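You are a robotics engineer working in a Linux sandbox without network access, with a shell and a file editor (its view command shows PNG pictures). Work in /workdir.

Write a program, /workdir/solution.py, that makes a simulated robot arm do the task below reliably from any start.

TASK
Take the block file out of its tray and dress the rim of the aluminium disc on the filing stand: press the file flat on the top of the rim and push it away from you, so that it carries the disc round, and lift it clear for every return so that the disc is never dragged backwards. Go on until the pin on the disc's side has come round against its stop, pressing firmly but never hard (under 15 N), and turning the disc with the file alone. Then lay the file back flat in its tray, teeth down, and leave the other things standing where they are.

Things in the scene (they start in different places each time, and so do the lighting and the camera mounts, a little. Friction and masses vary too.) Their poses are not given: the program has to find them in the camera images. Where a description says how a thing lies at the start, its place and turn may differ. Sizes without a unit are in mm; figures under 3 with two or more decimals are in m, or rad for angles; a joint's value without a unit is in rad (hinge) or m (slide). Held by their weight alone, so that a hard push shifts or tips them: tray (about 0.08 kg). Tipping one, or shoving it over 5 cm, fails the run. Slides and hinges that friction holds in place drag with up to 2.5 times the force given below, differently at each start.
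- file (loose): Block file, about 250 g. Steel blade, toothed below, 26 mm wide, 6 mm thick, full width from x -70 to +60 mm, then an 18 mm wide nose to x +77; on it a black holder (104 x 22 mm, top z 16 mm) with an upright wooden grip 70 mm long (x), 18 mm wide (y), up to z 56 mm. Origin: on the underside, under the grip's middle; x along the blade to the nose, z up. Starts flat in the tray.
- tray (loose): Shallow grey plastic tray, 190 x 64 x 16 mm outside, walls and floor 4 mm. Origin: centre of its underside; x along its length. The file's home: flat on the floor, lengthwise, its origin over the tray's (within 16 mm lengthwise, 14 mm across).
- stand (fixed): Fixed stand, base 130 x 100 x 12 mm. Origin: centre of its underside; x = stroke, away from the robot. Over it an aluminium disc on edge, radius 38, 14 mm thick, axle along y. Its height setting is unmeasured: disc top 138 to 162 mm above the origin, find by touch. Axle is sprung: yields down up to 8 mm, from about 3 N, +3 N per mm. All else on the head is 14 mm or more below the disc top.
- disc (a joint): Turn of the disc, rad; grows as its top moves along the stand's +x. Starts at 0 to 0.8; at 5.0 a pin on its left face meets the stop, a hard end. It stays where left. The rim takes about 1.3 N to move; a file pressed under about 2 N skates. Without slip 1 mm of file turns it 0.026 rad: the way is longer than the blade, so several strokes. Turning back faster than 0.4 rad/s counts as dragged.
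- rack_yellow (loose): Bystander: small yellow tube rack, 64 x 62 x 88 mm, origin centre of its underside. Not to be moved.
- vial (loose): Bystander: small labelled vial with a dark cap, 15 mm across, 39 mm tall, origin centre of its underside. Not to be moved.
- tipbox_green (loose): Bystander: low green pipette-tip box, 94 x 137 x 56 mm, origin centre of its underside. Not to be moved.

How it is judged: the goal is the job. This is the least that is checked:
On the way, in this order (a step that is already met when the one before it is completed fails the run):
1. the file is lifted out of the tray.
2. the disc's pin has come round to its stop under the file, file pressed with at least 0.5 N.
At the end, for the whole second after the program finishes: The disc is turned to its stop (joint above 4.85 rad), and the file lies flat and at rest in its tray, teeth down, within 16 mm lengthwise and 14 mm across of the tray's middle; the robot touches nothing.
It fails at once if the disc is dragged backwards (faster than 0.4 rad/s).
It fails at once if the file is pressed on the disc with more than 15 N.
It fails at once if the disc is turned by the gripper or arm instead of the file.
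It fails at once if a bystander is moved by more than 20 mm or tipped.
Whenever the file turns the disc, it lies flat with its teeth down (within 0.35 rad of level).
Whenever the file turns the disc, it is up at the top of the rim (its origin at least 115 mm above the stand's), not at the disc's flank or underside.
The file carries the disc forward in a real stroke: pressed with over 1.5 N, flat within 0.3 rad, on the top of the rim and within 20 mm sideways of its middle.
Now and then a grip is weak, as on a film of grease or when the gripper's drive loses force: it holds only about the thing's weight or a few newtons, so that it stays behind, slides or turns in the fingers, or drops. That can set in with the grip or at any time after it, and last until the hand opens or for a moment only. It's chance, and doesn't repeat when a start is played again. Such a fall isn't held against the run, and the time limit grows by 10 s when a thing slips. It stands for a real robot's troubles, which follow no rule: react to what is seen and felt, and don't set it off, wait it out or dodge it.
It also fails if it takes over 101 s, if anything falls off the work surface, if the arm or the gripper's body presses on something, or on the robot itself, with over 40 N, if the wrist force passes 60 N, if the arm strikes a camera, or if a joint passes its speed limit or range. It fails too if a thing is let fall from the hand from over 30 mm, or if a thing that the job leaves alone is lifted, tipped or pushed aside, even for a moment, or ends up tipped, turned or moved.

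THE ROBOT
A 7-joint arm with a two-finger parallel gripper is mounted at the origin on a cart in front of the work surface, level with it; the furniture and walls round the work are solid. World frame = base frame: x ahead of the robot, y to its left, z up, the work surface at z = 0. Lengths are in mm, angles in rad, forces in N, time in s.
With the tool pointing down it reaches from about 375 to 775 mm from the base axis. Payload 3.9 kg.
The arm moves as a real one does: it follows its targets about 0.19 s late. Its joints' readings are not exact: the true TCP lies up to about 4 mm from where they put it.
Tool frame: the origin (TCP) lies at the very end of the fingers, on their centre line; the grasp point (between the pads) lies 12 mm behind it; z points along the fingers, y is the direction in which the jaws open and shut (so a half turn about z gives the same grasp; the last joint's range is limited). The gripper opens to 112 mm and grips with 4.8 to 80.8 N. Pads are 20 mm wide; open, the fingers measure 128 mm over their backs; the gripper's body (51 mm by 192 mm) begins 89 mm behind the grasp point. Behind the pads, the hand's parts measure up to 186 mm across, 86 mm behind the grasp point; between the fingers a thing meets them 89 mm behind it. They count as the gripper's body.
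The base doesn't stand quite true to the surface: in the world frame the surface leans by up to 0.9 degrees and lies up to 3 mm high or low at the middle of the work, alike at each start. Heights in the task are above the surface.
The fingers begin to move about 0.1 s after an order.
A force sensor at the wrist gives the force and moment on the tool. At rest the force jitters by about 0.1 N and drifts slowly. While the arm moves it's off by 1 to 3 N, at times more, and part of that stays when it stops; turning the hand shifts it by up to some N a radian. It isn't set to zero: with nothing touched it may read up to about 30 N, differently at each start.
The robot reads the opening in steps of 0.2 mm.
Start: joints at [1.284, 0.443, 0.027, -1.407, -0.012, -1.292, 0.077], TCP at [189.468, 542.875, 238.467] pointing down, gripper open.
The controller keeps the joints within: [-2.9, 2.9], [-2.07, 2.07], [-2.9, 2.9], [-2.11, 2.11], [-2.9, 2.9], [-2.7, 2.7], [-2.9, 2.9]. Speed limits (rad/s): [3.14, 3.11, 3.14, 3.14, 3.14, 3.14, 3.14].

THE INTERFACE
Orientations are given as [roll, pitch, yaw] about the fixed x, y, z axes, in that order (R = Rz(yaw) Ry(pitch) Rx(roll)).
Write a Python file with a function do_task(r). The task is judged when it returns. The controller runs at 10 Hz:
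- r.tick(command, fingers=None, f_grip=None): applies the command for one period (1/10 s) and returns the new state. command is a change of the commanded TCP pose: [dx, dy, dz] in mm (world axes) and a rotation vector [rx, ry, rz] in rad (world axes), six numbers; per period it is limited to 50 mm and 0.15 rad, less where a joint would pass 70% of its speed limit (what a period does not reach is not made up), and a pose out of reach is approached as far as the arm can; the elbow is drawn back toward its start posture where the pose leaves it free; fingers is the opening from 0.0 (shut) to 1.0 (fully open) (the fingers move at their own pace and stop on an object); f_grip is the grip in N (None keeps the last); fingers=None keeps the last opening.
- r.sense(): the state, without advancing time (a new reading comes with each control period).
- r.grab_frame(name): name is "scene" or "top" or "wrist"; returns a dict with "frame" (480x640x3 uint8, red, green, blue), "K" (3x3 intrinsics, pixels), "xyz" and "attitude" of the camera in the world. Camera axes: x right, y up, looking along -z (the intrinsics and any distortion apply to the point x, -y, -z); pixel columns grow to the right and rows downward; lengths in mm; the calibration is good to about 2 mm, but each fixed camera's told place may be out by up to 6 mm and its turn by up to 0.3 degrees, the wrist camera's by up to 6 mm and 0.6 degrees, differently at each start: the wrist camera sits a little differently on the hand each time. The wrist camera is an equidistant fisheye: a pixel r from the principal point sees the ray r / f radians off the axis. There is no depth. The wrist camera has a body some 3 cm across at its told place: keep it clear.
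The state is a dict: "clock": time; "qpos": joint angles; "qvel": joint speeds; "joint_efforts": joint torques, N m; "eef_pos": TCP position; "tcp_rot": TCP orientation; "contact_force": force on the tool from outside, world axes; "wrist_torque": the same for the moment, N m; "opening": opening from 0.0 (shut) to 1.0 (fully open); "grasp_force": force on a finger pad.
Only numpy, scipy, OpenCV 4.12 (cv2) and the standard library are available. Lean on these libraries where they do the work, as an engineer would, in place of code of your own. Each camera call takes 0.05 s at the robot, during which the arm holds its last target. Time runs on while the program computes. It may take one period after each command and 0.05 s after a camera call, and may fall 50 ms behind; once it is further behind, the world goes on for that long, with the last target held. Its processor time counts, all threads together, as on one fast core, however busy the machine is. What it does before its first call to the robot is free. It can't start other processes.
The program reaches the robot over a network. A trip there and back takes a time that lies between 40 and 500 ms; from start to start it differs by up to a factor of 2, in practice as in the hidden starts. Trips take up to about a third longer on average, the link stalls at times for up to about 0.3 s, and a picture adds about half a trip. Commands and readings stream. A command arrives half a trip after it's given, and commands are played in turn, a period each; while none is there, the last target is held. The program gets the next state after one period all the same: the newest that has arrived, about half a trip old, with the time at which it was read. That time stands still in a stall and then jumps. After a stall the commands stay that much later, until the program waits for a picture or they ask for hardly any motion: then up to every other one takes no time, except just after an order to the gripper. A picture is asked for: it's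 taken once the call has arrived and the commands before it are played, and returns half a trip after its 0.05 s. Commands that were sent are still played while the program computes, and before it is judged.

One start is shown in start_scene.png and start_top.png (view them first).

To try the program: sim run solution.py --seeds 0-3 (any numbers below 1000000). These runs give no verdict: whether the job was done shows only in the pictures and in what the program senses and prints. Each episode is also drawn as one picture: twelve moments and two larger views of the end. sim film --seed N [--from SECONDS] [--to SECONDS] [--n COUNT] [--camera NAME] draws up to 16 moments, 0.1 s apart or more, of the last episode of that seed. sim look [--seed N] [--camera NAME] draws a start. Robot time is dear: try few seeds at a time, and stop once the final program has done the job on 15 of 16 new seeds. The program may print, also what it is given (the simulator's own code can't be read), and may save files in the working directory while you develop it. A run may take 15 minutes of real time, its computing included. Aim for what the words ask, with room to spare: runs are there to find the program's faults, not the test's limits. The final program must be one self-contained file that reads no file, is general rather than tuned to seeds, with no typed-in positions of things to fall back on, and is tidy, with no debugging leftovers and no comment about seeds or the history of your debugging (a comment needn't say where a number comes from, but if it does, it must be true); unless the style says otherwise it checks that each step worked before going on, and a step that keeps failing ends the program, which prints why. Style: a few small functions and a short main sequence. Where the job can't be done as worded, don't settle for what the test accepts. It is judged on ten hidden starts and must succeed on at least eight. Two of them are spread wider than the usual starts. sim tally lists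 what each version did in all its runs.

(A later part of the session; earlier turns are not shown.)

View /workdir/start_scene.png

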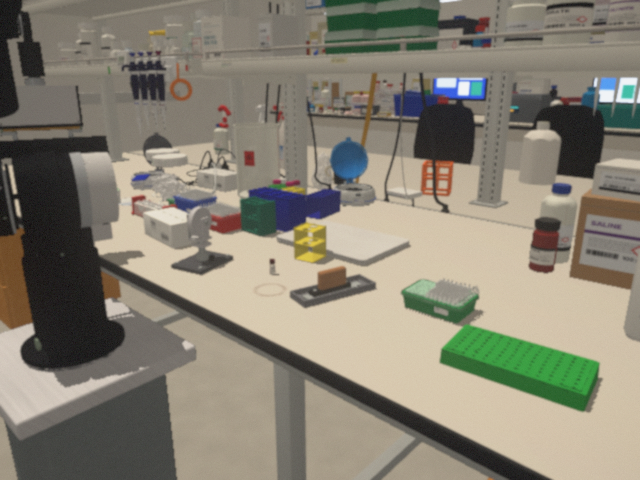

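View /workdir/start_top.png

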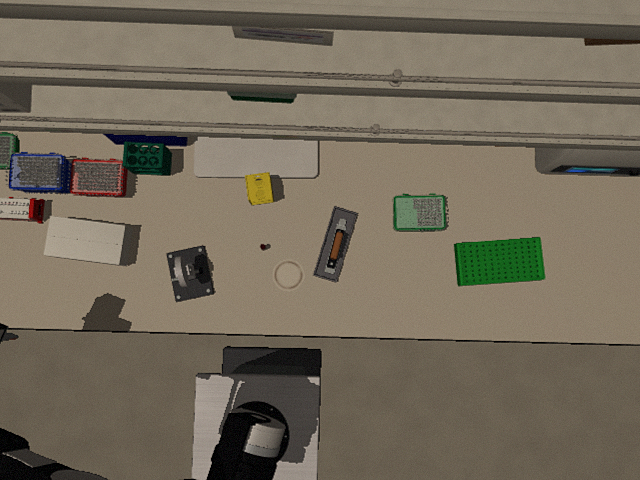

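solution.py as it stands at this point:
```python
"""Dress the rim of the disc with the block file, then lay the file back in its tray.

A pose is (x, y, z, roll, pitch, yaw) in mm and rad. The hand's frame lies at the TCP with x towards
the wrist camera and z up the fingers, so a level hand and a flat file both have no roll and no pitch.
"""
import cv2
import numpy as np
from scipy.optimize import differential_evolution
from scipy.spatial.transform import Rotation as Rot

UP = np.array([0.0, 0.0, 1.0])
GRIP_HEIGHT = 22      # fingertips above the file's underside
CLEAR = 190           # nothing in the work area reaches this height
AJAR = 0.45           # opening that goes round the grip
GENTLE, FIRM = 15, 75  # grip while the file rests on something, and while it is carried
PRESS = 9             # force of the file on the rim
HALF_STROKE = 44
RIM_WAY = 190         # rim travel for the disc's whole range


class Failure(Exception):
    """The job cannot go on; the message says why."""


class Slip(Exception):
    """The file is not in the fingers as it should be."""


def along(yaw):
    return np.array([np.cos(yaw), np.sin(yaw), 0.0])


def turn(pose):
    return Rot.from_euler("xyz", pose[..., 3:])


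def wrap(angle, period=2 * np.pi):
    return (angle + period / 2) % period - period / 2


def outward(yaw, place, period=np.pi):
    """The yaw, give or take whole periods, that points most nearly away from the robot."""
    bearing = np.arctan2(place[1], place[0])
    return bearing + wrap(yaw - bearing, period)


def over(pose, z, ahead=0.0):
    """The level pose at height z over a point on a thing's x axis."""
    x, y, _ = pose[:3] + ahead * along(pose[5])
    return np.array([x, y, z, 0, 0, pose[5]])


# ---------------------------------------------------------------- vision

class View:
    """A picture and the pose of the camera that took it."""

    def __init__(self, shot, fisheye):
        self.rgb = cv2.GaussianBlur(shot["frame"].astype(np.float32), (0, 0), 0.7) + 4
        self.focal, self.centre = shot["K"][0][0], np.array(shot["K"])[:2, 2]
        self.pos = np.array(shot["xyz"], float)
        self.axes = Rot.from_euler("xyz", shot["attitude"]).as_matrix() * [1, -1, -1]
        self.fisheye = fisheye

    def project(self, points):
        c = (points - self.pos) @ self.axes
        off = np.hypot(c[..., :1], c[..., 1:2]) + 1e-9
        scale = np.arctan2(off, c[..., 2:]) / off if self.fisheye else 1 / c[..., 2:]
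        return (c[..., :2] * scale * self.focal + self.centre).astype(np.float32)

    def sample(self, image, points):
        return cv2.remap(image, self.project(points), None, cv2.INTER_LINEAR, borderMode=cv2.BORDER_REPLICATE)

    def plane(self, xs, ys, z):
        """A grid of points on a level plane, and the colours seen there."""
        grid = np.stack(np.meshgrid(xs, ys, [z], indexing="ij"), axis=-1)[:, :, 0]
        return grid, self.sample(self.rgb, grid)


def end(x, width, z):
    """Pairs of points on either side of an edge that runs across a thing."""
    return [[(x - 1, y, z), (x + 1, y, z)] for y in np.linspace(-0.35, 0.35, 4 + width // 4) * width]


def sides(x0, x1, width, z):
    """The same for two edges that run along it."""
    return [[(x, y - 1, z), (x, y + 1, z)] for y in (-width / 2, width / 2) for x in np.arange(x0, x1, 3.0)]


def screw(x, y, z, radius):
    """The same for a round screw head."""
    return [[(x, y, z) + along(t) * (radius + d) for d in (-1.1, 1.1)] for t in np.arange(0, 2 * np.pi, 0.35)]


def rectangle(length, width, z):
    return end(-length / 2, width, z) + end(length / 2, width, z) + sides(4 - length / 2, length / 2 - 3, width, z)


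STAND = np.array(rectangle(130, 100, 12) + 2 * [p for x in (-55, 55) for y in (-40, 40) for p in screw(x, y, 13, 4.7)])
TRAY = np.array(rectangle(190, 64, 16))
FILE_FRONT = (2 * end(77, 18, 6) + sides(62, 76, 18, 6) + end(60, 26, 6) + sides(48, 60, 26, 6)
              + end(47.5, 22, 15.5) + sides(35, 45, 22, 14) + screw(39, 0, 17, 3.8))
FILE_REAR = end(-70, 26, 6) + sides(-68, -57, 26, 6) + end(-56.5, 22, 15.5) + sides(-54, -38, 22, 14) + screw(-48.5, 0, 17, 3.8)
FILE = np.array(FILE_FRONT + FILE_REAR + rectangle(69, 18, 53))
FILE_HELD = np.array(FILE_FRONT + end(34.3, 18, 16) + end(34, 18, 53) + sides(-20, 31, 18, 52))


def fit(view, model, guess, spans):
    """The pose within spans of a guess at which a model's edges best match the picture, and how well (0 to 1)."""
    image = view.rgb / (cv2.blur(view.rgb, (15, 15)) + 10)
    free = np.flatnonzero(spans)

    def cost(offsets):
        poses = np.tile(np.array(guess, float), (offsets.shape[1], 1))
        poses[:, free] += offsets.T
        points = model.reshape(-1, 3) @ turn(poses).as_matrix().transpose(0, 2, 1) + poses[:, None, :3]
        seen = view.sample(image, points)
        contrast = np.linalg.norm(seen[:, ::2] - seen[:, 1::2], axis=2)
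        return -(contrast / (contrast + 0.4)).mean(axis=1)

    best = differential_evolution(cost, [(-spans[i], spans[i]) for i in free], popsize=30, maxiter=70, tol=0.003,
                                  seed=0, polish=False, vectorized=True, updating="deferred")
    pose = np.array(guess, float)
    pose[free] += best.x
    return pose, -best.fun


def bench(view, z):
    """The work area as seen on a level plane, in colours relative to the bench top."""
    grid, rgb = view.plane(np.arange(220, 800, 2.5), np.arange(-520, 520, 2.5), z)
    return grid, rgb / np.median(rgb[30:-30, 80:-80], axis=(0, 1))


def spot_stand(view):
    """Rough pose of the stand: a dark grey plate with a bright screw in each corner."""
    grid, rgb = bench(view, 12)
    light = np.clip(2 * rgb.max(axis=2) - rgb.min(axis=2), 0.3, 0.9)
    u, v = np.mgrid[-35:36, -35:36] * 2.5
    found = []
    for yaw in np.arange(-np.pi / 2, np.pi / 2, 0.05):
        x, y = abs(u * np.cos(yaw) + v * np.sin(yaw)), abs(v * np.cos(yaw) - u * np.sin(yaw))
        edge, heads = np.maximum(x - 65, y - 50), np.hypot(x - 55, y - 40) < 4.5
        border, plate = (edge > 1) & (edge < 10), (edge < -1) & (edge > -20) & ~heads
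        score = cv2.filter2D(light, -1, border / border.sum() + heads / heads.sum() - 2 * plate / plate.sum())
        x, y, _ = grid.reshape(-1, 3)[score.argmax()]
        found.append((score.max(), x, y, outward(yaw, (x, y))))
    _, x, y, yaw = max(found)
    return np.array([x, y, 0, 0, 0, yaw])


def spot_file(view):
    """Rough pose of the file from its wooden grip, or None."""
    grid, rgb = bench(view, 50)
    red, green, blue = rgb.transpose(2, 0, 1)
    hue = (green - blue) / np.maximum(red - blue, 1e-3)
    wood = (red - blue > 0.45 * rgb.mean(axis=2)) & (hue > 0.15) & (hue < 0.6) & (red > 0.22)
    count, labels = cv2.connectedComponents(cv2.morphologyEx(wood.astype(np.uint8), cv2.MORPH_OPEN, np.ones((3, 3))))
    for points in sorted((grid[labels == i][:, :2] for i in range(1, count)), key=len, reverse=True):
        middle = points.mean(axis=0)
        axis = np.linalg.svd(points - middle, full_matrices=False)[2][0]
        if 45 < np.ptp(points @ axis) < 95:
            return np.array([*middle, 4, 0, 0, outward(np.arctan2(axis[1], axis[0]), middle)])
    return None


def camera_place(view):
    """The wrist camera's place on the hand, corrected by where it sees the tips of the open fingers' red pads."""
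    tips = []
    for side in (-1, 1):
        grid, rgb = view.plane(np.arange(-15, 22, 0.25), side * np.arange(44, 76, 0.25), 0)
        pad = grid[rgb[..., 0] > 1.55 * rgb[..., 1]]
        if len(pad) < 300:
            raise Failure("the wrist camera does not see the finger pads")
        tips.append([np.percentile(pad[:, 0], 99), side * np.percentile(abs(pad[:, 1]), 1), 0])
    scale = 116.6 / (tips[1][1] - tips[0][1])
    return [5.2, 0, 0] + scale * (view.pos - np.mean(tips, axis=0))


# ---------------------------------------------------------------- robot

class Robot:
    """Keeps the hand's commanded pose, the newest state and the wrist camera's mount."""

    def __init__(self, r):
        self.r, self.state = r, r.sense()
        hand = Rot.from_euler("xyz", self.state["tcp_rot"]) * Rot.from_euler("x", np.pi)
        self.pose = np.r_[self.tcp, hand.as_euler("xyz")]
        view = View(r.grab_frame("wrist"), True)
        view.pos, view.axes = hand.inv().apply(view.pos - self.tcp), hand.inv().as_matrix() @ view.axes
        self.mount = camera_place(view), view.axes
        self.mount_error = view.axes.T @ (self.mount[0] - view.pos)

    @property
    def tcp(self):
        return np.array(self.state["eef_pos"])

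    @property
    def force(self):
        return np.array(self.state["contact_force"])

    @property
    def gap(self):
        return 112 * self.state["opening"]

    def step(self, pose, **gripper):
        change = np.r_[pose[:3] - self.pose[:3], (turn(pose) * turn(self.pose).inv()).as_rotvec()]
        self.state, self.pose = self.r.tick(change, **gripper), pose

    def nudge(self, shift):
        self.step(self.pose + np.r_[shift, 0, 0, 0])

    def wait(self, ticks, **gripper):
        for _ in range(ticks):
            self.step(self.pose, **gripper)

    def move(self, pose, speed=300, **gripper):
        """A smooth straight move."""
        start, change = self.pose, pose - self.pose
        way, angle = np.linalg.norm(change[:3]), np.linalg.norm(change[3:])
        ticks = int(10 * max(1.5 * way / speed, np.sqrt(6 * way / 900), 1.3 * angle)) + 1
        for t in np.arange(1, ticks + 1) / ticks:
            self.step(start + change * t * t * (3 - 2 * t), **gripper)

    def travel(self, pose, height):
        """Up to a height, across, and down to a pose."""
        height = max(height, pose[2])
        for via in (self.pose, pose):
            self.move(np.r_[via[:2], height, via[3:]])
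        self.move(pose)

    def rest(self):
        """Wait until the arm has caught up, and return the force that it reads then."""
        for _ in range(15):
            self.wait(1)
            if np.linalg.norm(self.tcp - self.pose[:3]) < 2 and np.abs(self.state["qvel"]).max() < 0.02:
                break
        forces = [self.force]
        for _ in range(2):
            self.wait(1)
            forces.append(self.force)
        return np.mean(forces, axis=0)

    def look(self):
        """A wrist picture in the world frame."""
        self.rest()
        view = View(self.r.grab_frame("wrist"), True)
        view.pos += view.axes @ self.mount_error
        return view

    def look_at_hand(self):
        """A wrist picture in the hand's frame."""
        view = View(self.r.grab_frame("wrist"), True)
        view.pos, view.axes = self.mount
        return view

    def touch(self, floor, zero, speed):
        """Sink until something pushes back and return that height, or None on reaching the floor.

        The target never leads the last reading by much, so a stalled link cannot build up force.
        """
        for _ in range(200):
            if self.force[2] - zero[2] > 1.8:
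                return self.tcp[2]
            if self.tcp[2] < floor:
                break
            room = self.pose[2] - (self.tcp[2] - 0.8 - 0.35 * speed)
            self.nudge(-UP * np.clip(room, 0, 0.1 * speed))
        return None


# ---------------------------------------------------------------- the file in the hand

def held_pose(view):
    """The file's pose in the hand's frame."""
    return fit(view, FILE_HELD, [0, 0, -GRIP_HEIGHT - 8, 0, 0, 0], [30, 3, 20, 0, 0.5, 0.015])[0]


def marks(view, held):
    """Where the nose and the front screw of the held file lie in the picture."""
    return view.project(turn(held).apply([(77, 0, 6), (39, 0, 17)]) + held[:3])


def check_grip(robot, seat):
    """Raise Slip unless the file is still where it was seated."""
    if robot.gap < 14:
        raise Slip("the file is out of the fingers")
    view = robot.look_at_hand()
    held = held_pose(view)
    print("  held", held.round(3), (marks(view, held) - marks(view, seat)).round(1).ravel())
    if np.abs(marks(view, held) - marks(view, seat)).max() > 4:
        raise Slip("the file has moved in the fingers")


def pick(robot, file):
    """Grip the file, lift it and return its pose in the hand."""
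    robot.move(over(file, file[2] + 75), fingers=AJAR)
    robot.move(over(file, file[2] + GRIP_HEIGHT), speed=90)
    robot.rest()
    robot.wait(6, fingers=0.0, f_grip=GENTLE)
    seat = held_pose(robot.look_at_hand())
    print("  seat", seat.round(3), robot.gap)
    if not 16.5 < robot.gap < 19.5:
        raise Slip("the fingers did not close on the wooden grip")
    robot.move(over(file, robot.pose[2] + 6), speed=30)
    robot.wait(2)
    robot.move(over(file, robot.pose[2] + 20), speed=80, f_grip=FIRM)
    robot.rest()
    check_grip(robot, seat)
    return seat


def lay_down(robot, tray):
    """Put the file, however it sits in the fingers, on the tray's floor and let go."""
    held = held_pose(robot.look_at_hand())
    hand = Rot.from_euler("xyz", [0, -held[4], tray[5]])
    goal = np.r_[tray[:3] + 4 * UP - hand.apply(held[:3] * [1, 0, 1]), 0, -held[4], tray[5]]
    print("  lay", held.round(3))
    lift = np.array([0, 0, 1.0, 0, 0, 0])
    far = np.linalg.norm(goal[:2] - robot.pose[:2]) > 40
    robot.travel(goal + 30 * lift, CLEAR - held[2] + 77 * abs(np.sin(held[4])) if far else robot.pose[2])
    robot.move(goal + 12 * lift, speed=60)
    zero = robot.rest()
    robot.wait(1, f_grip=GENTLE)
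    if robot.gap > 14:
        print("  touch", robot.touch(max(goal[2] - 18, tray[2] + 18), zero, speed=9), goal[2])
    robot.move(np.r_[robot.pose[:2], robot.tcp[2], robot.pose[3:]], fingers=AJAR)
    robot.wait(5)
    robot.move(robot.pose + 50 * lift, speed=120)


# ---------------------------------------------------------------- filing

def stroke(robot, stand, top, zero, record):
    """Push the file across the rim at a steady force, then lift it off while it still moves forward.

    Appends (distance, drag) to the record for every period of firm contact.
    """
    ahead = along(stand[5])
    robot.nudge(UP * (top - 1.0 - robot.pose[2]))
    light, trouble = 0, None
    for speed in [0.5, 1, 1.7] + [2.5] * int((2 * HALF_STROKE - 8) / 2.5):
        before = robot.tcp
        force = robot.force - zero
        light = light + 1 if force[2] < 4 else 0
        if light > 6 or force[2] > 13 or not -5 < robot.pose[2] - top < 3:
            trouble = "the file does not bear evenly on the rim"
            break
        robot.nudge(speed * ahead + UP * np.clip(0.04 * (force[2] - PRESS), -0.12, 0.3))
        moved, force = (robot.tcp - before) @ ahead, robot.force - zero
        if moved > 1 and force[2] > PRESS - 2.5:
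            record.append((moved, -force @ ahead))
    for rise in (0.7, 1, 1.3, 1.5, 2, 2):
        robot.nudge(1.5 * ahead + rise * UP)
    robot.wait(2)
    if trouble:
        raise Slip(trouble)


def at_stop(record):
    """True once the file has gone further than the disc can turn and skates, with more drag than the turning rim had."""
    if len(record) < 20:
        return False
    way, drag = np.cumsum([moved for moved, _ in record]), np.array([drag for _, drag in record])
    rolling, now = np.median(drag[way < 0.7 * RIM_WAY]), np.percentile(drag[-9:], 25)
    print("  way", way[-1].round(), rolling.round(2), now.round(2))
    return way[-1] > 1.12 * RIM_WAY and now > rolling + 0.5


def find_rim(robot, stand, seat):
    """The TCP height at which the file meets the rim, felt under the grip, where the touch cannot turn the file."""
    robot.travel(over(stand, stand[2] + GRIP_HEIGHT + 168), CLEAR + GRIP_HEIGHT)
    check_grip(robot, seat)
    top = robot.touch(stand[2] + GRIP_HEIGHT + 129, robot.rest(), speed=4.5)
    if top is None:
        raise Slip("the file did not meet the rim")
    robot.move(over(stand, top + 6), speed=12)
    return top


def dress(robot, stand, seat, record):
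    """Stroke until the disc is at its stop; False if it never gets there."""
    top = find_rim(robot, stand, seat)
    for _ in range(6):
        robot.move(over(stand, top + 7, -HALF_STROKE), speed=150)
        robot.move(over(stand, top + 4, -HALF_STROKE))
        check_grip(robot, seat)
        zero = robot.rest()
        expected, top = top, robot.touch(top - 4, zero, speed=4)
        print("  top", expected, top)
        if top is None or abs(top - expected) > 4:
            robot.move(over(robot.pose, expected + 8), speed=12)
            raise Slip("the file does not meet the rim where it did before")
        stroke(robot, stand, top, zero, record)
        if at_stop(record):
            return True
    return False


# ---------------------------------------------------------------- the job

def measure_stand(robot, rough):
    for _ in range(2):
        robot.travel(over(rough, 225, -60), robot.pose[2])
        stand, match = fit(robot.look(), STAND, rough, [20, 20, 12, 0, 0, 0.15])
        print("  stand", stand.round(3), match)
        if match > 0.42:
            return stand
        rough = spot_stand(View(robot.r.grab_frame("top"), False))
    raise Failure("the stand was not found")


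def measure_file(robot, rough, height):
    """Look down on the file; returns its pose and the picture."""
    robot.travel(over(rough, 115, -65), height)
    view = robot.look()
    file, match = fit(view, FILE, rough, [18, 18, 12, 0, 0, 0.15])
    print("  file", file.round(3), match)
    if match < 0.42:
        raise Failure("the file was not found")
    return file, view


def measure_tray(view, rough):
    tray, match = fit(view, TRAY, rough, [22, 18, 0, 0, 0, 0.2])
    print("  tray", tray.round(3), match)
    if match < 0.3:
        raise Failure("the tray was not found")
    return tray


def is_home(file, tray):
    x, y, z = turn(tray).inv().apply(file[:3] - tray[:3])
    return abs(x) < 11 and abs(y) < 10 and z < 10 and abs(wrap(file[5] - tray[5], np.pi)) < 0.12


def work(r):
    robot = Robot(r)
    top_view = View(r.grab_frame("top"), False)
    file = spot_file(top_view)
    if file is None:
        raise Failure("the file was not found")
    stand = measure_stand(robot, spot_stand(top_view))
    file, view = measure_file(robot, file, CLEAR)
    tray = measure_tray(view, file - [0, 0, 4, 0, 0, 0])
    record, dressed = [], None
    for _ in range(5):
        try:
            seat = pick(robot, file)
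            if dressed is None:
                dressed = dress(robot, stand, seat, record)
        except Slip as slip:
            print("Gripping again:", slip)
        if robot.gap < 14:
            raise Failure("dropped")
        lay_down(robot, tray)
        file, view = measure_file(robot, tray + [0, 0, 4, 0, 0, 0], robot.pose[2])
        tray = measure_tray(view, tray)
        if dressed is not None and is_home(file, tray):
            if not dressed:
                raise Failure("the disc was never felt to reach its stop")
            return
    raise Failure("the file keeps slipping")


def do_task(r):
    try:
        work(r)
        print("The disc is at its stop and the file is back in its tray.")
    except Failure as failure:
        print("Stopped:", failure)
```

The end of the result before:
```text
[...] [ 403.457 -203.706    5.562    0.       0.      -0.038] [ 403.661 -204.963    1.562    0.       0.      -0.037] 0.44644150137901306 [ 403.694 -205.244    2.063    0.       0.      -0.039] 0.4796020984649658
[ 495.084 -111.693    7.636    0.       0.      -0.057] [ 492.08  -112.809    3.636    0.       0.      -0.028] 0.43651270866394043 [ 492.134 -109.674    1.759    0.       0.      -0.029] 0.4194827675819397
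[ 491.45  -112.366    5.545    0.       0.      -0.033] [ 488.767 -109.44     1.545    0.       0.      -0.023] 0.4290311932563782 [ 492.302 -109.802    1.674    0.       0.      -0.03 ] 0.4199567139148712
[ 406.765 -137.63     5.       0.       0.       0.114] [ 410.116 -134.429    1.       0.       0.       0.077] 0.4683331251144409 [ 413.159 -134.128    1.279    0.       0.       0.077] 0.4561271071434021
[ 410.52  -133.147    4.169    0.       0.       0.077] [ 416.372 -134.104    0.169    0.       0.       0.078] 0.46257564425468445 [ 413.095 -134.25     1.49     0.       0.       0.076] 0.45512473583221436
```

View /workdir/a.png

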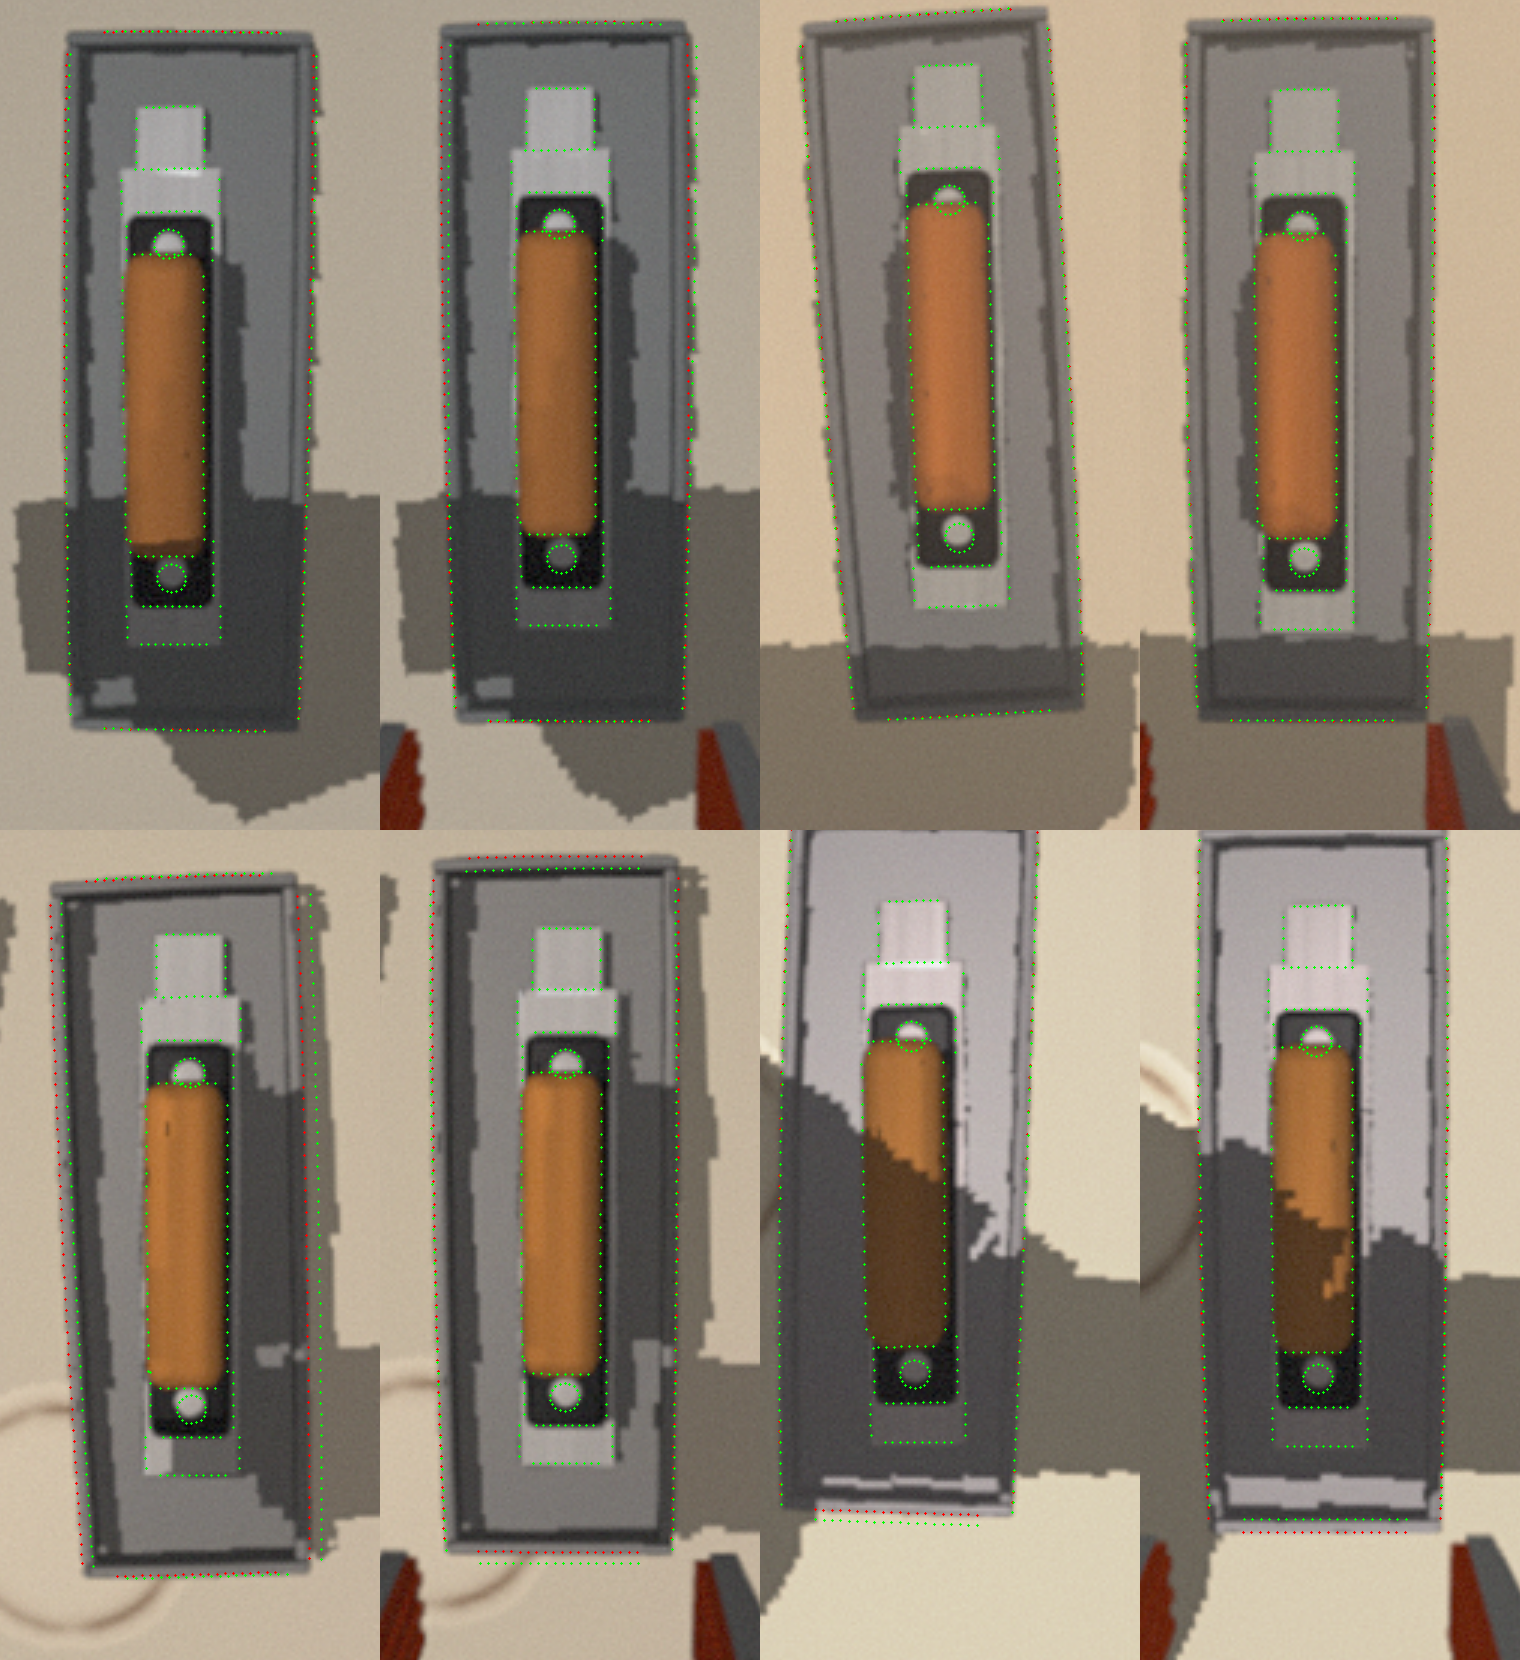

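```bash
cd /workdir; python3 - <<'E'
s=open('solution.py').read()
def rep(a,b):
    global s
    assert a in s,a
    s=s.replace(a,b)
def between(a,b,new):
    global s
    i=s.index(a);j=s.index(b,i);s=s[:i]+new+s[j:]
rep("GENTLE, FIRM = 15, 75","GENTLE, FIRM = 10, 75")
rep("HALF_STROKE = 44","HALF_STROKE = 47")
rep("PRESS = 9  ","PRESS = 9.5")
rep('''def fit(view, model, guess, spans):
    """The pose within spans of a guess at which a model's edges best match the picture, and how well (0 to 1)."""
    image = view.rgb / (cv2.blur(view.rgb, (15, 15)) + 10)
''','''def fit(view, model, guess, spans, by_hue=False):
    """The pose within spans of a guess at which a model's edges best match the picture, and how well (0 to 1).

    by_hue looks at changes of colour only, which shadows do not make.
    """
    if by_hue:
        image = 4.5 * view.rgb / view.rgb.mean(axis=2, keepdims=True)
    else:
        image = view.rgb / (cv2.blur(view.rgb, (15, 15)) + 10)
''')
rep("[22, 18, 0, 0, 0, 0.2])","[22, 18, 5, 0, 0, 0.2], by_hue=True)")
between("def marks(","def pick(",'''def has_moved(view, held, seat):
    """Whether the file's nose or front screw has left the place in the picture that it had when gripped."""
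    now, then = (view.project(turn(pose).apply([(77, 0, 6), (39, 0, 17)]) + pose[:3]) for pose in (held, seat))
    print("  held", held.round(3), (now - then).round(1).ravel())
    return np.abs(now - then).max() > 4


def check_grip(robot, seat):
    """Raise Slip unless the file is still where it was seated."""
    if robot.gap < 14:
        raise Slip("the file is out of the fingers")
    view = robot.look_at_hand()
    if has_moved(view, held_pose(view), seat):
        raise Slip("the file has moved in the fingers")


''')
between("def lay_down(","# ---------------------------------------------------------------- filing",'''def lay_down(robot, tray):
    """Put the file, however it sits in the fingers, on the tray's floor and let go."""
    x, _, z, _, pitch, _ = held_pose(robot.look_at_hand())
    print("  lay", x, z, pitch)
    goal = np.array([0, 0, 0, 0, -pitch if abs(pitch) > 0.1 else 0, tray[5]])
    goal[:3] = tray[:3] + 4 * UP - turn(goal).apply([x, 0, min(z, -GRIP_HEIGHT)])
    far = np.linalg.norm(goal[:2] - robot.pose[:2]) > 40
    robot.travel(raised(goal, 25), CLEAR - z + 77 * abs(np.sin(pitch)) if far else robot.pose[2])
    robot.move(raised(goal, 8), speed=60, f_grip=FIRM)
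    zero = robot.rest()
    robot.wait(1, f_grip=GENTLE)
    if robot.gap > 14:
        print("  touch", robot.touch(max(goal[2] - 18, tray[2] + 18), zero, speed=7), goal[2])
    robot.move(raised(robot.pose, robot.tcp[2] - robot.pose[2]), fingers=AJAR)
    robot.wait(3)
    robot.move(raised(robot.pose, 50), speed=150)


''')
rep('''def over(pose''','''def raised(pose, rise):
    return pose + [0, 0, rise, 0, 0, 0]


def over(pose''')
between("def stroke(","# ---------------------------------------------------------------- the job",'''def lift_off(robot, ahead):
    """Leave the rim while still moving forward, so that the disc is not pulled back."""
    for rise in (0.7, 1.1, 1.5, 2, 2.2, 2.5):
        robot.nudge(1.5 * ahead + rise * UP)
    robot.wait(1)


def stroke(robot, stand, top, zero, press, record):
    """Push the file from where it touches the rim to the end of the stroke at a steady force.

    Appends (distance, drag) to the record for every period of firm contact.
    """
    ahead = along(stand[5])
    robot.nudge(UP * (top - 1.3 - robot.pose[2]))
    speed, light = 0.0, 0
    while (robot.pose[:3] - stand[:3]) @ ahead < HALF_STROKE - 3:
        before, load = robot.tcp, robot.force[2] - zero[2]
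        light = light + 1 if load < 4 else 0
        if light > 6 or load > 13 or not -5.5 < robot.pose[2] - top < 3:
            lift_off(robot, ahead)
            raise Slip("the file does not bear evenly on the rim")
        speed = min(speed + 0.6, 2.8)
        robot.nudge(speed * ahead + UP * np.clip(0.04 * (load - press), -0.12, 0.3))
        moved, force = (robot.tcp - before) @ ahead, robot.force - zero
        if moved > 1 and force[2] > 6:
            record.append((moved, -force @ ahead))
    lift_off(robot, ahead)


def at_stop(record):
    """True once the file has gone as far as the disc can turn and skates, with more drag than the turning rim had."""
    moved, drag = np.reshape(record, (-1, 2)).T
    if moved.sum() < RIM_WAY:
        return False
    turning = np.median(drag[np.cumsum(moved) < 0.7 * RIM_WAY])
    print("  way", moved.sum().round(), turning.round(2), np.percentile(drag[-8:], 25).round(2))
    return np.percentile(drag[-8:], 25) > turning + 0.4


def dress(robot, stand, seat, record):
    """Stroke until the disc is at its stop; False if it never gets there.

    The first touch is made under the grip, where a long search cannot turn the file in the fingers.
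    """
    high, low = stand[2] + GRIP_HEIGHT + 167, stand[2] + GRIP_HEIGHT + 129
    robot.travel(over(stand, high), CLEAR + GRIP_HEIGHT)
    for _ in range(6):
        check_grip(robot, seat)
        zero = robot.rest()
        top = robot.touch(low, zero, speed=4.5)
        print("  top", top)
        if top is None:
            lift_off(robot, along(stand[5]))
            raise Slip("the file does not meet the rim where it should")
        overdue = sum(moved for moved, _ in record) > RIM_WAY
        stroke(robot, stand, top, zero, PRESS + 1.5 * overdue, record)
        if at_stop(record):
            return True
        check_grip(robot, seat)
        robot.move(over(stand, top + 7, -HALF_STROKE), speed=170)
        robot.move(over(stand, top + 3.5, -HALF_STROKE))
        low = top - 3.5
    return False


''')
rep("file - [0, 0, 4, 0, 0, 0]","raised(file, -4)");rep("tray + [0, 0, 4, 0, 0, 0]","raised(tray, 4)")
open('solution.py','w').write(s)
E
cat solution.py harness.py > dev.py; sim run dev.py --seeds 4-11 | grep -v -e held -e drawn
```

```text
seed 4: ran (60.41 s, 1.82 s of it while the program computed)
  peaks (forces smoothed over 0.04 s; joint_speed as a share of its limit): {'wrist_N': 16.46, 'joint_speed': 0.18}
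  printed:
      stand [ 443.258 -117.084   -0.454    0.       0.      -0.375] 0.6107980608940125
      file [421.138 260.033   1.261   0.      0.     -0.121] 0.5487053990364075
      tray [427.554 256.812  -2.391   0.      0.     -0.141] 0.4948621690273285
      seat [ -0.742  -0.328 -22.208   0.      0.004   0.006] 17.99593220338983
      top 166.60952065361096
      top 165.61694976736476
      top 166.46583366600794
      way 191.0 2.34 6.33
      lay -1.056195038275587 -22.606866880619553 0.008833374969244301
      touch 23.852030058822915 24.215987049894046
      file [428.435 258.182   0.708   0.      0.     -0.137] 0.5410566926002502
      tray [427.504 256.729  -2.7     0.      0.     -0.141] 0.49606436491012573
    The disc is at its stop and the file is back in its tray.
    key 42853 t 59.0417
seed 5: ran (54.24 s, 1.87 s of it while the program computed)
  peaks (forces smoothed over 0.04 s; joint_speed as a share of its limit): {'wrist_N': 13.66, 'joint_speed': 0.17}
  printed:
      stand [439.365 132.118  -2.833   0.      0.      0.186] 0.673815131187439
      file [ 471.056 -109.212    4.828    0.       0.      -0.275] 0.5378139019012451
      tray [ 462.686 -110.677   -0.112    0.       0.      -0.263] 0.41408953070640564
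      seat [ -0.851  -0.355 -20.295   0.      0.02   -0.004] 17.99593220338983
      top 165.2583779995163
      top 165.05652578739247
      top 165.055197928032
      way 197.0 2.69 4.78
      lay -0.9711424485959286 -21.705689387141476 0.010454863646216062
      touch 27.5188706564763 25.888286247136566
      file [ 463.593 -110.946    5.028    0.       0.      -0.266] 0.5703493356704712
      tray [ 462.799 -110.81     0.018    0.       0.      -0.264] 0.41759899258613586
    The disc is at its stop and the file is back in its tray.
    key 17239 t 52.8917
seed 6: ran (60.6 s, 2.26 s of it while the program computed)
  peaks (forces smoothed over 0.04 s; joint_speed as a share of its limit): {'wrist_N': 14.92, 'joint_speed': 0.23}
  printed:
      stand [ 473.048 -106.843    0.024    0.       0.      -0.04 ] 0.6655423045158386
      file [474.808  98.266   3.192   0.      0.     -0.132] 0.5754769444465637
      tray [466.805  95.388  -0.551   0.      0.     -0.087] 0.5216020941734314
      seat [ -0.346  -0.703 -19.888   0.      0.017   0.004] 17.99593220338983
      top 182.01300924558524
      top 181.8059451766666
      top 181.87562811378277
      top 181.7711223743675
      way 258.0 2.24 5.71
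      lay -0.4370630276199783 -20.186662790541053 0.018519663418924415
      touch 25.94266420360706 25.44883121221365
      file [467.687  96.102   3.802   0.      0.     -0.083] 0.5701742172241211
      tray [466.749  95.428  -0.503   0.      0.     -0.087] 0.5262098908424377
    The disc is at its stop and the file is back in its tray.
    key 25018 t 59.25
seed 7: ran (55.73 s, 1.97 s of it while the program computed)
  peaks (forces smoothed over 0.04 s; joint_speed as a share of its limit): {'wrist_N': 16.17, 'joint_speed': 0.19}
  printed:
      stand [ 529.667 -144.113   -0.326    0.       0.      -0.325] 0.6184540390968323
      file [448.234  39.001   3.404   0.      0.     -0.184] 0.5607666373252869
      tray [445.359  36.83   -1.13    0.      0.     -0.189] 0.530059278011322
      seat [  0.25   -0.262 -21.383   0.      0.005   0.002] 17.99593220338983
      top 173.86439995543762
      top 173.86329354844034
      top 173.95287966696299
      way 197.0 3.15 6.08
      lay 0.03428006657024474 -20.519189568353386 0.017531757975187134
      touch 26.037270536574884 24.869570031981564
      file [446.313  38.053   2.97    0.      0.     -0.182] 0.5578474998474121
      tray [445.472  36.881  -1.205   0.      0.     -0.189] 0.5312478542327881
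    The disc is at its stop and the file is back in its tray.
    key 41983 t 54.375
seed 8: ran (63.89 s, 2.23 s of it while the program computed)
  peaks (forces smoothed over 0.04 s; joint_speed as a share of its limit): {'wrist_N': 15.24, 'joint_speed': 0.26}
  printed:
      stand [ 488.462 -167.636   -0.114    0.       0.      -0.259] 0.6537070274353027
      file [369.945 235.511   1.859   0.      0.     -0.281] 0.560864269733429
      tray [371.874 234.654  -2.38    0.      0.     -0.261] 0.4977077543735504
      seat [  0.165  -0.234 -22.054   0.     -0.004  -0.006] 17.99593220338983
      top 185.58436180269825
      top 185.35725674364403
      top 185.33011788391363
      top 185.22489174753133
      way 270.0 2.69 5.11
      lay 0.11723111916935647 -20.620686063356196 0.008452719083739457
      touch 24.167260969688304 23.619900826354232
      file [372.116 234.631   0.918   0.      0.     -0.268] 0.5652819275856018
      tray [371.798 234.669  -2.568   0.      0.     -0.26 ] 0.4974806606769562
    The disc is at its stop and the file is back in its tray.
    key 16120 t 62.5583
seed 9: ran (51.57 s, 1.97 s of it while the program computed)
  peaks (forces smoothed over 0.04 s; joint_speed as a share of its limit): {'wrist_N': 15.56, 'joint_speed': 0.18}
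  printed:
      stand [461.935 173.434  -2.167   0.      0.      0.171] 0.5985841155052185
      file [427.351 -89.353   4.778   0.      0.     -0.204] 0.49700307846069336
      tray [422.446 -89.34    1.141   0.      0.     -0.21 ] 0.40566885471343994
      seat [ -1.477  -0.108 -24.183   0.     -0.007  -0.004] 17.99593220338983
      top 174.25710954142772
      top 173.98899913106152
      top 173.97928813698238
      way 191.0 3.57 6.21
      lay -1.4553661548882824 -25.08893011947752 -0.010165577939290904
      touch 27.520595442495374 30.229963596921827
      file [424.079 -89.36    4.567   0.      0.     -0.209] 0.4991685450077057
      tray [422.604 -89.333   1.204   0.      0.     -0.21 ] 0.40692585706710815
    The disc is at its stop and the file is back in its tray.
    key 14844 t 50.225
seed 10: ran (66.78 s, 2.56 s of it while the program computed)
  peaks (forces smoothed over 0.04 s; joint_speed as a share of its limit): {'wrist_N': 14.71, 'joint_speed': 0.18}
  printed:
      stand [561.459 106.215  -0.139   0.      0.      0.01 ] 0.6238747239112854
      file [ 390.627 -251.583    7.552    0.       0.      -0.185] 0.5578171610832214
      tray [ 390.377 -251.198    3.827    0.       0.      -0.167] 0.5040140748023987
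      seat [ -0.354  -0.612 -20.914   0.      0.008   0.001] 17.99593220338983
    Gripping again: the file has moved in the fingers
      lay -0.9696196236270038 -44.9143399142437 -0.009553945959988874
      touch 52.43022255013596 52.741496561685054
      file [ 391.356 -249.808    7.542    0.       0.      -0.164] 0.5542173981666565
      tray [ 390.263 -251.359    3.91     0.       0.      -0.169] 0.5047696232795715
      seat [ -0.916  -0.566 -22.639   0.      0.004  -0.   ] 17.99593220338983
      top 178.15360723613935
      top 177.93949900545255
      top 177.92599569767074
      way 196.0 2.53 5.0
      lay -1.4878497052188988 -25.551875688560845 0.0036244622116492486
      touch 30.360309441902185 33.46171371073061
      file [ 391.867 -250.558    7.484    0.       0.      -0.168] 0.5549769401550293
      tray [ 390.418 -251.342    3.251    0.       0.      -0.168] 0.5062841773033142
    The disc is at its stop and the file is back in its tray.
    key 29847 t 65.4333
seed 11: ran (53.66 s, 1.97 s of it while the program computed)
  peaks (forces smoothed over 0.04 s; joint_speed as a share of its limit): {'wrist_N': 15.53, 'joint_speed': 0.45}
  printed:
      stand [417.744  49.472  -1.112   0.      0.     -0.76 ] 0.6400077939033508
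      file [ 381.717 -239.698    7.354    0.       0.      -0.206] 0.6015380024909973
      tray [ 374.491 -241.032    3.199    0.       0.      -0.157] 0.553098738193512
      seat [  0.877  -0.155 -15.785   0.      0.014  -0.007] 17.99593220338983
      top 172.59609674545
      top 172.4810692909428
      top 172.3576983958447
      way 198.0 2.01 5.48
      lay 0.2022397987004676 -18.524601623508357 0.022404678266636058
      touch 32.61982424060084 29.199367515931367
      file [ 374.448 -241.193    8.807    0.       0.      -0.158] 0.6174530386924744
      tray [ 374.243 -241.352    3.327    0.       0.      -0.156] 0.5529278516769409
    The disc is at its stop and the file is back in its tray.
    key 18189 t 52.3083
8 run
```

```bash
cd /workdir; cat > inject.py <<'E'
def INJECT(s,k):
    if not hasattr(s,'case'):
        key=int(abs(s.shots[1]['xyz'][0]*1000))%100000; s.case=CASES[key]; s.n=0; s.t0=None; s.z=None
    if not s.log: return k
    st=s.log[-1]; kind,delay,length=s.case
    if s.z is None and st['grasp_force']>50 and st['eef_pos'][2]>205: s.z=len(s.log)
    if s.t0 is None and s.z is not None:
        if kind=='carry': s.t0=s.z+delay
        elif len(s.log)>s.z+30 and st['contact_force'][2]-s.log[-8]['contact_force'][2]>5: s.t0=len(s.log)+delay
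    if s.t0 is not None:
        d=len(s.log)-s.t0
        if d==0: print('INJECT',s.case,st['clock'])
        if 0<=d<length: return dict(k,fingers=.18)
        if d==length: return dict(k,fingers=0.)
    return k
CASES={42853:('carry',7,4),17239:('carry',11,4),25018:('press',4,3),41983:('press',22,4),16120:('press',36,4),14844:('press',58,3)}
E
cat solution.py harness.py inject.py > dev.py; sim run dev.py --seeds 4-9 | grep -v -e stand -e tray -e seat; python3 - <<'E'
import cv2,glob,numpy as np,re
fs=sorted(glob.glob('pics/film_*'),key=lambda f:tuple(map(int,re.findall(r'\d+',f))))[-6:]
I=[cv2.imread(f)[675:] for f in fs]; cv2.imwrite('a.png',cv2.resize(np.vstack([np.hstack(I[i:i+2]) for i in (0,2,4)]),None,fx=.83,fy=.83))
E
```

View /workdir/a.png

```text
seed 4: ran (21.65 s, 0.98 s of it while the program computed)
  peaks (forces smoothed over 0.04 s; joint_speed as a share of its limit): {'wrist_N': 5.62, 'joint_speed': 0.18}
  printed:
      file [421.184 260.015   1.319   0.      0.     -0.121] 0.5483524203300476
      held [ -0.774  -0.253 -22.689   0.     -0.      0.003] [0.2 0.  0.1 0. ]
    INJECT ('carry', 7, 4) 18.9083
    Gripping again: the file is out of the fingers
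    Stopped: dropped
    key 42853 t 20.2083
seed 5: ran (98.92 s, 3.23 s of it while the program computed)
  peaks (forces smoothed over 0.04 s; joint_speed as a share of its limit): {'wrist_N': 14.04, 'joint_speed': 0.2}
  printed:
      file [ 471.055 -109.243    4.839    0.       0.      -0.274] 0.5369822978973389
      held [ -0.78   -0.519 -21.365   0.      0.014   0.002] [-0.6 -0.  -0.2 -0.3]
    INJECT ('carry', 11, 4) 17.725
      held [ -5.812  -1.753 -38.088   0.     -0.02    0.013] [0.9 8.8 2.1 4.4]
    Gripping again: the file has moved in the fingers
      lay -3.9670280771088806 -45.687915734101765 -0.17427080523233413
      touch 54.320549772023035 48.30507593010911
      file [ 461.996 -110.145    4.305    0.       0.      -0.269] 0.5685120224952698
      held [ -0.436  -0.452 -19.646   0.      0.011  -0.001] [-0.3 -0.7 -0.2 -0.1]
      held [ -0.971  -0.369 -21.634   0.      0.01   -0.005] [0.2 0.3 0.  0.2]
      top 164.7244794245799
    Gripping again: the file does not bear evenly on the rim
      lay -6.624933705097219 -21.59331903997518 0.07881461195954242
      touch 34.32449474384473 25.929691074432395
      file [ 465.324 -110.856    4.72     0.       0.      -0.269] 0.558718740940094
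      held [ -0.481  -0.469 -18.956   0.      0.019  -0.002] [-0.4 -0.6 -0.2  0.1]
      held [ -0.942  -0.4   -21.953   0.      0.014  -0.004] [-0.2  0.3 -0.1  0.1]
      top 165.116693381314
      held [ -0.961  -0.425 -21.721   0.      0.013  -0.003] [-0.1  0.3 -0.1  0.3]
      held [ -0.35   -0.556 -18.841   0.      0.013  -0.001] [-0.4 -0.8 -0.2  0.1]
      top 164.84625935454764
      held [ -0.943  -0.424 -21.986   0.      0.014  -0.004] [0.  0.3 0.  0.1]
      held [ -0.304  -0.396 -19.067   0.      0.01   -0.004] [-0.2 -0.9 -0.2  0.1]
      top 164.69152995107913
      way 194.0 2.68 4.57
      lay -0.9865211561158038 -22.403309034751977 0.013673511124068227
      touch 27.370509278594216 26.448211733793247
      file [ 463.881 -111.116    5.172    0.       0.      -0.265] 0.5653742551803589
    key 17239 t 97.5833
seed 6: ran (39.63 s, 1.22 s of it while the program computed)
  peaks (forces smoothed over 0.04 s; joint_speed as a share of its limit): {'wrist_N': 17.44, 'joint_speed': 0.54}
  printed:
      file [474.833  98.28    3.075   0.      0.     -0.132] 0.5758676528930664
      held [ -0.335  -0.626 -20.049   0.      0.015   0.007] [-0.6 -0.1 -0.4  0. ]
      held [ -0.528  -0.746 -20.466   0.      0.018   0.011] [-0.9  0.3 -0.4  0.1]
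      top 181.9542679926185
    INJECT ('press', 4, 3) 21.9083
    Gripping again: the file does not bear evenly on the rim
      lay -26.51674537219731 -18.446915616299083 0.42696500571118046
      touch 26.229951750870935 34.261795157247
      file [484.788  94.565  14.887   0.      0.     -0.067] 0.3851211369037628
    Stopped: the file was not found
    key 25018 t 38.275
seed 7: ran (38.89 s, 1.62 s of it while the program computed)
  peaks (forces smoothed over 0.04 s; joint_speed as a share of its limit): {'wrist_N': 7.71, 'joint_speed': 0.69}
  printed:
      file [448.166  39.031   3.302   0.      0.     -0.184] 0.55943763256073
      held [  0.387  -0.068 -21.421   0.      0.005   0.   ] [-0.2  0.  -0.2 -0.1]
      held [  0.329  -0.304 -19.073   0.      0.02    0.001] [ 0.1 -0.   0.   0.2]
      top 174.06053042179798
    INJECT ('press', 22, 4) 26.4
      held [ -3.955  -1.712 -36.391   0.      0.473   0.007] [ 5.  13.8  4.5 -9.4]
    Gripping again: the file has moved in the fingers
      lay -21.40824394024288 -17.757676413782338 0.4275557976509561
      file [460.091  51.9     8.118   0.      0.     -0.186] 0.21132375299930573
    Stopped: the file was not found
    key 41983 t 37.5333
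seed 8: ran (30.67 s, 1.23 s of it while the program computed)
  peaks (forces smoothed over 0.04 s; joint_speed as a share of its limit): {'wrist_N': 6.77, 'joint_speed': 0.26}
  printed:
      file [369.963 235.533   1.649   0.      0.     -0.28 ] 0.5649538040161133
      held [  0.299  -0.007 -20.449   0.      0.002  -0.014] [ 0.8 -0.3  0.1 -0. ]
      held [  0.241  -0.242 -18.922   0.      0.011  -0.006] [-0.  -0.3 -0.2  0.3]
      top 185.43339115814086
      held [  0.261  -0.047 -19.789   0.      0.005  -0.013] [ 0.6 -0.2  0.   0.2]
      held [  0.512  -0.201 -18.816   0.      0.002  -0.005] [-0.2 -0.6 -0.3  0.2]
    INJECT ('press', 36, 4) 27.5833
      top 189.19630539550602
    Gripping again: the file does not bear evenly on the rim
    Stopped: dropped
    key 16120 t 29.2917
seed 9: ran (31.03 s, 1.36 s of it while the program computed)
  peaks (forces smoothed over 0.04 s; joint_speed as a share of its limit): {'wrist_N': 8.93, 'joint_speed': 0.2}
  printed:
      file [427.331 -89.352   4.754   0.      0.     -0.204] 0.49989208579063416
      held [ -1.221  -0.295 -23.169   0.     -0.006  -0.002] [-0.1 -0.5  0.1  0.3]
      held [ -1.469  -0.291 -24.193   0.     -0.005  -0.001] [-0.2 -0.1  0.1  0.2]
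      top 174.26654143233904
      held [ -1.421  -0.218 -23.571   0.     -0.003  -0.013] [ 1.4 -0.2  0.8  0.3]
      held [ -0.884  -0.379 -20.42    0.     -0.     -0.002] [ 0.  -1.1  0.1  0.5]
      top 173.8468345627869
    INJECT ('press', 58, 3) 28.0333
    Gripping again: the file does not bear evenly on the rim
    Stopped: dropped
    key 14844 t 29.6333
seed 4 drawn, picture: /workdir/pics/film_31_4.png
seed 5 drawn, picture: /workdir/pics/film_31_5.png
seed 6 drawn, picture: /workdir/pics/film_31_6.png
seed 7 drawn, picture: /workdir/pics/film_31_7.png
seed 8 drawn, picture: /workdir/pics/film_31_8.png
seed 9 drawn, picture: /workdir/pics/film_31_9.png
6 run
```

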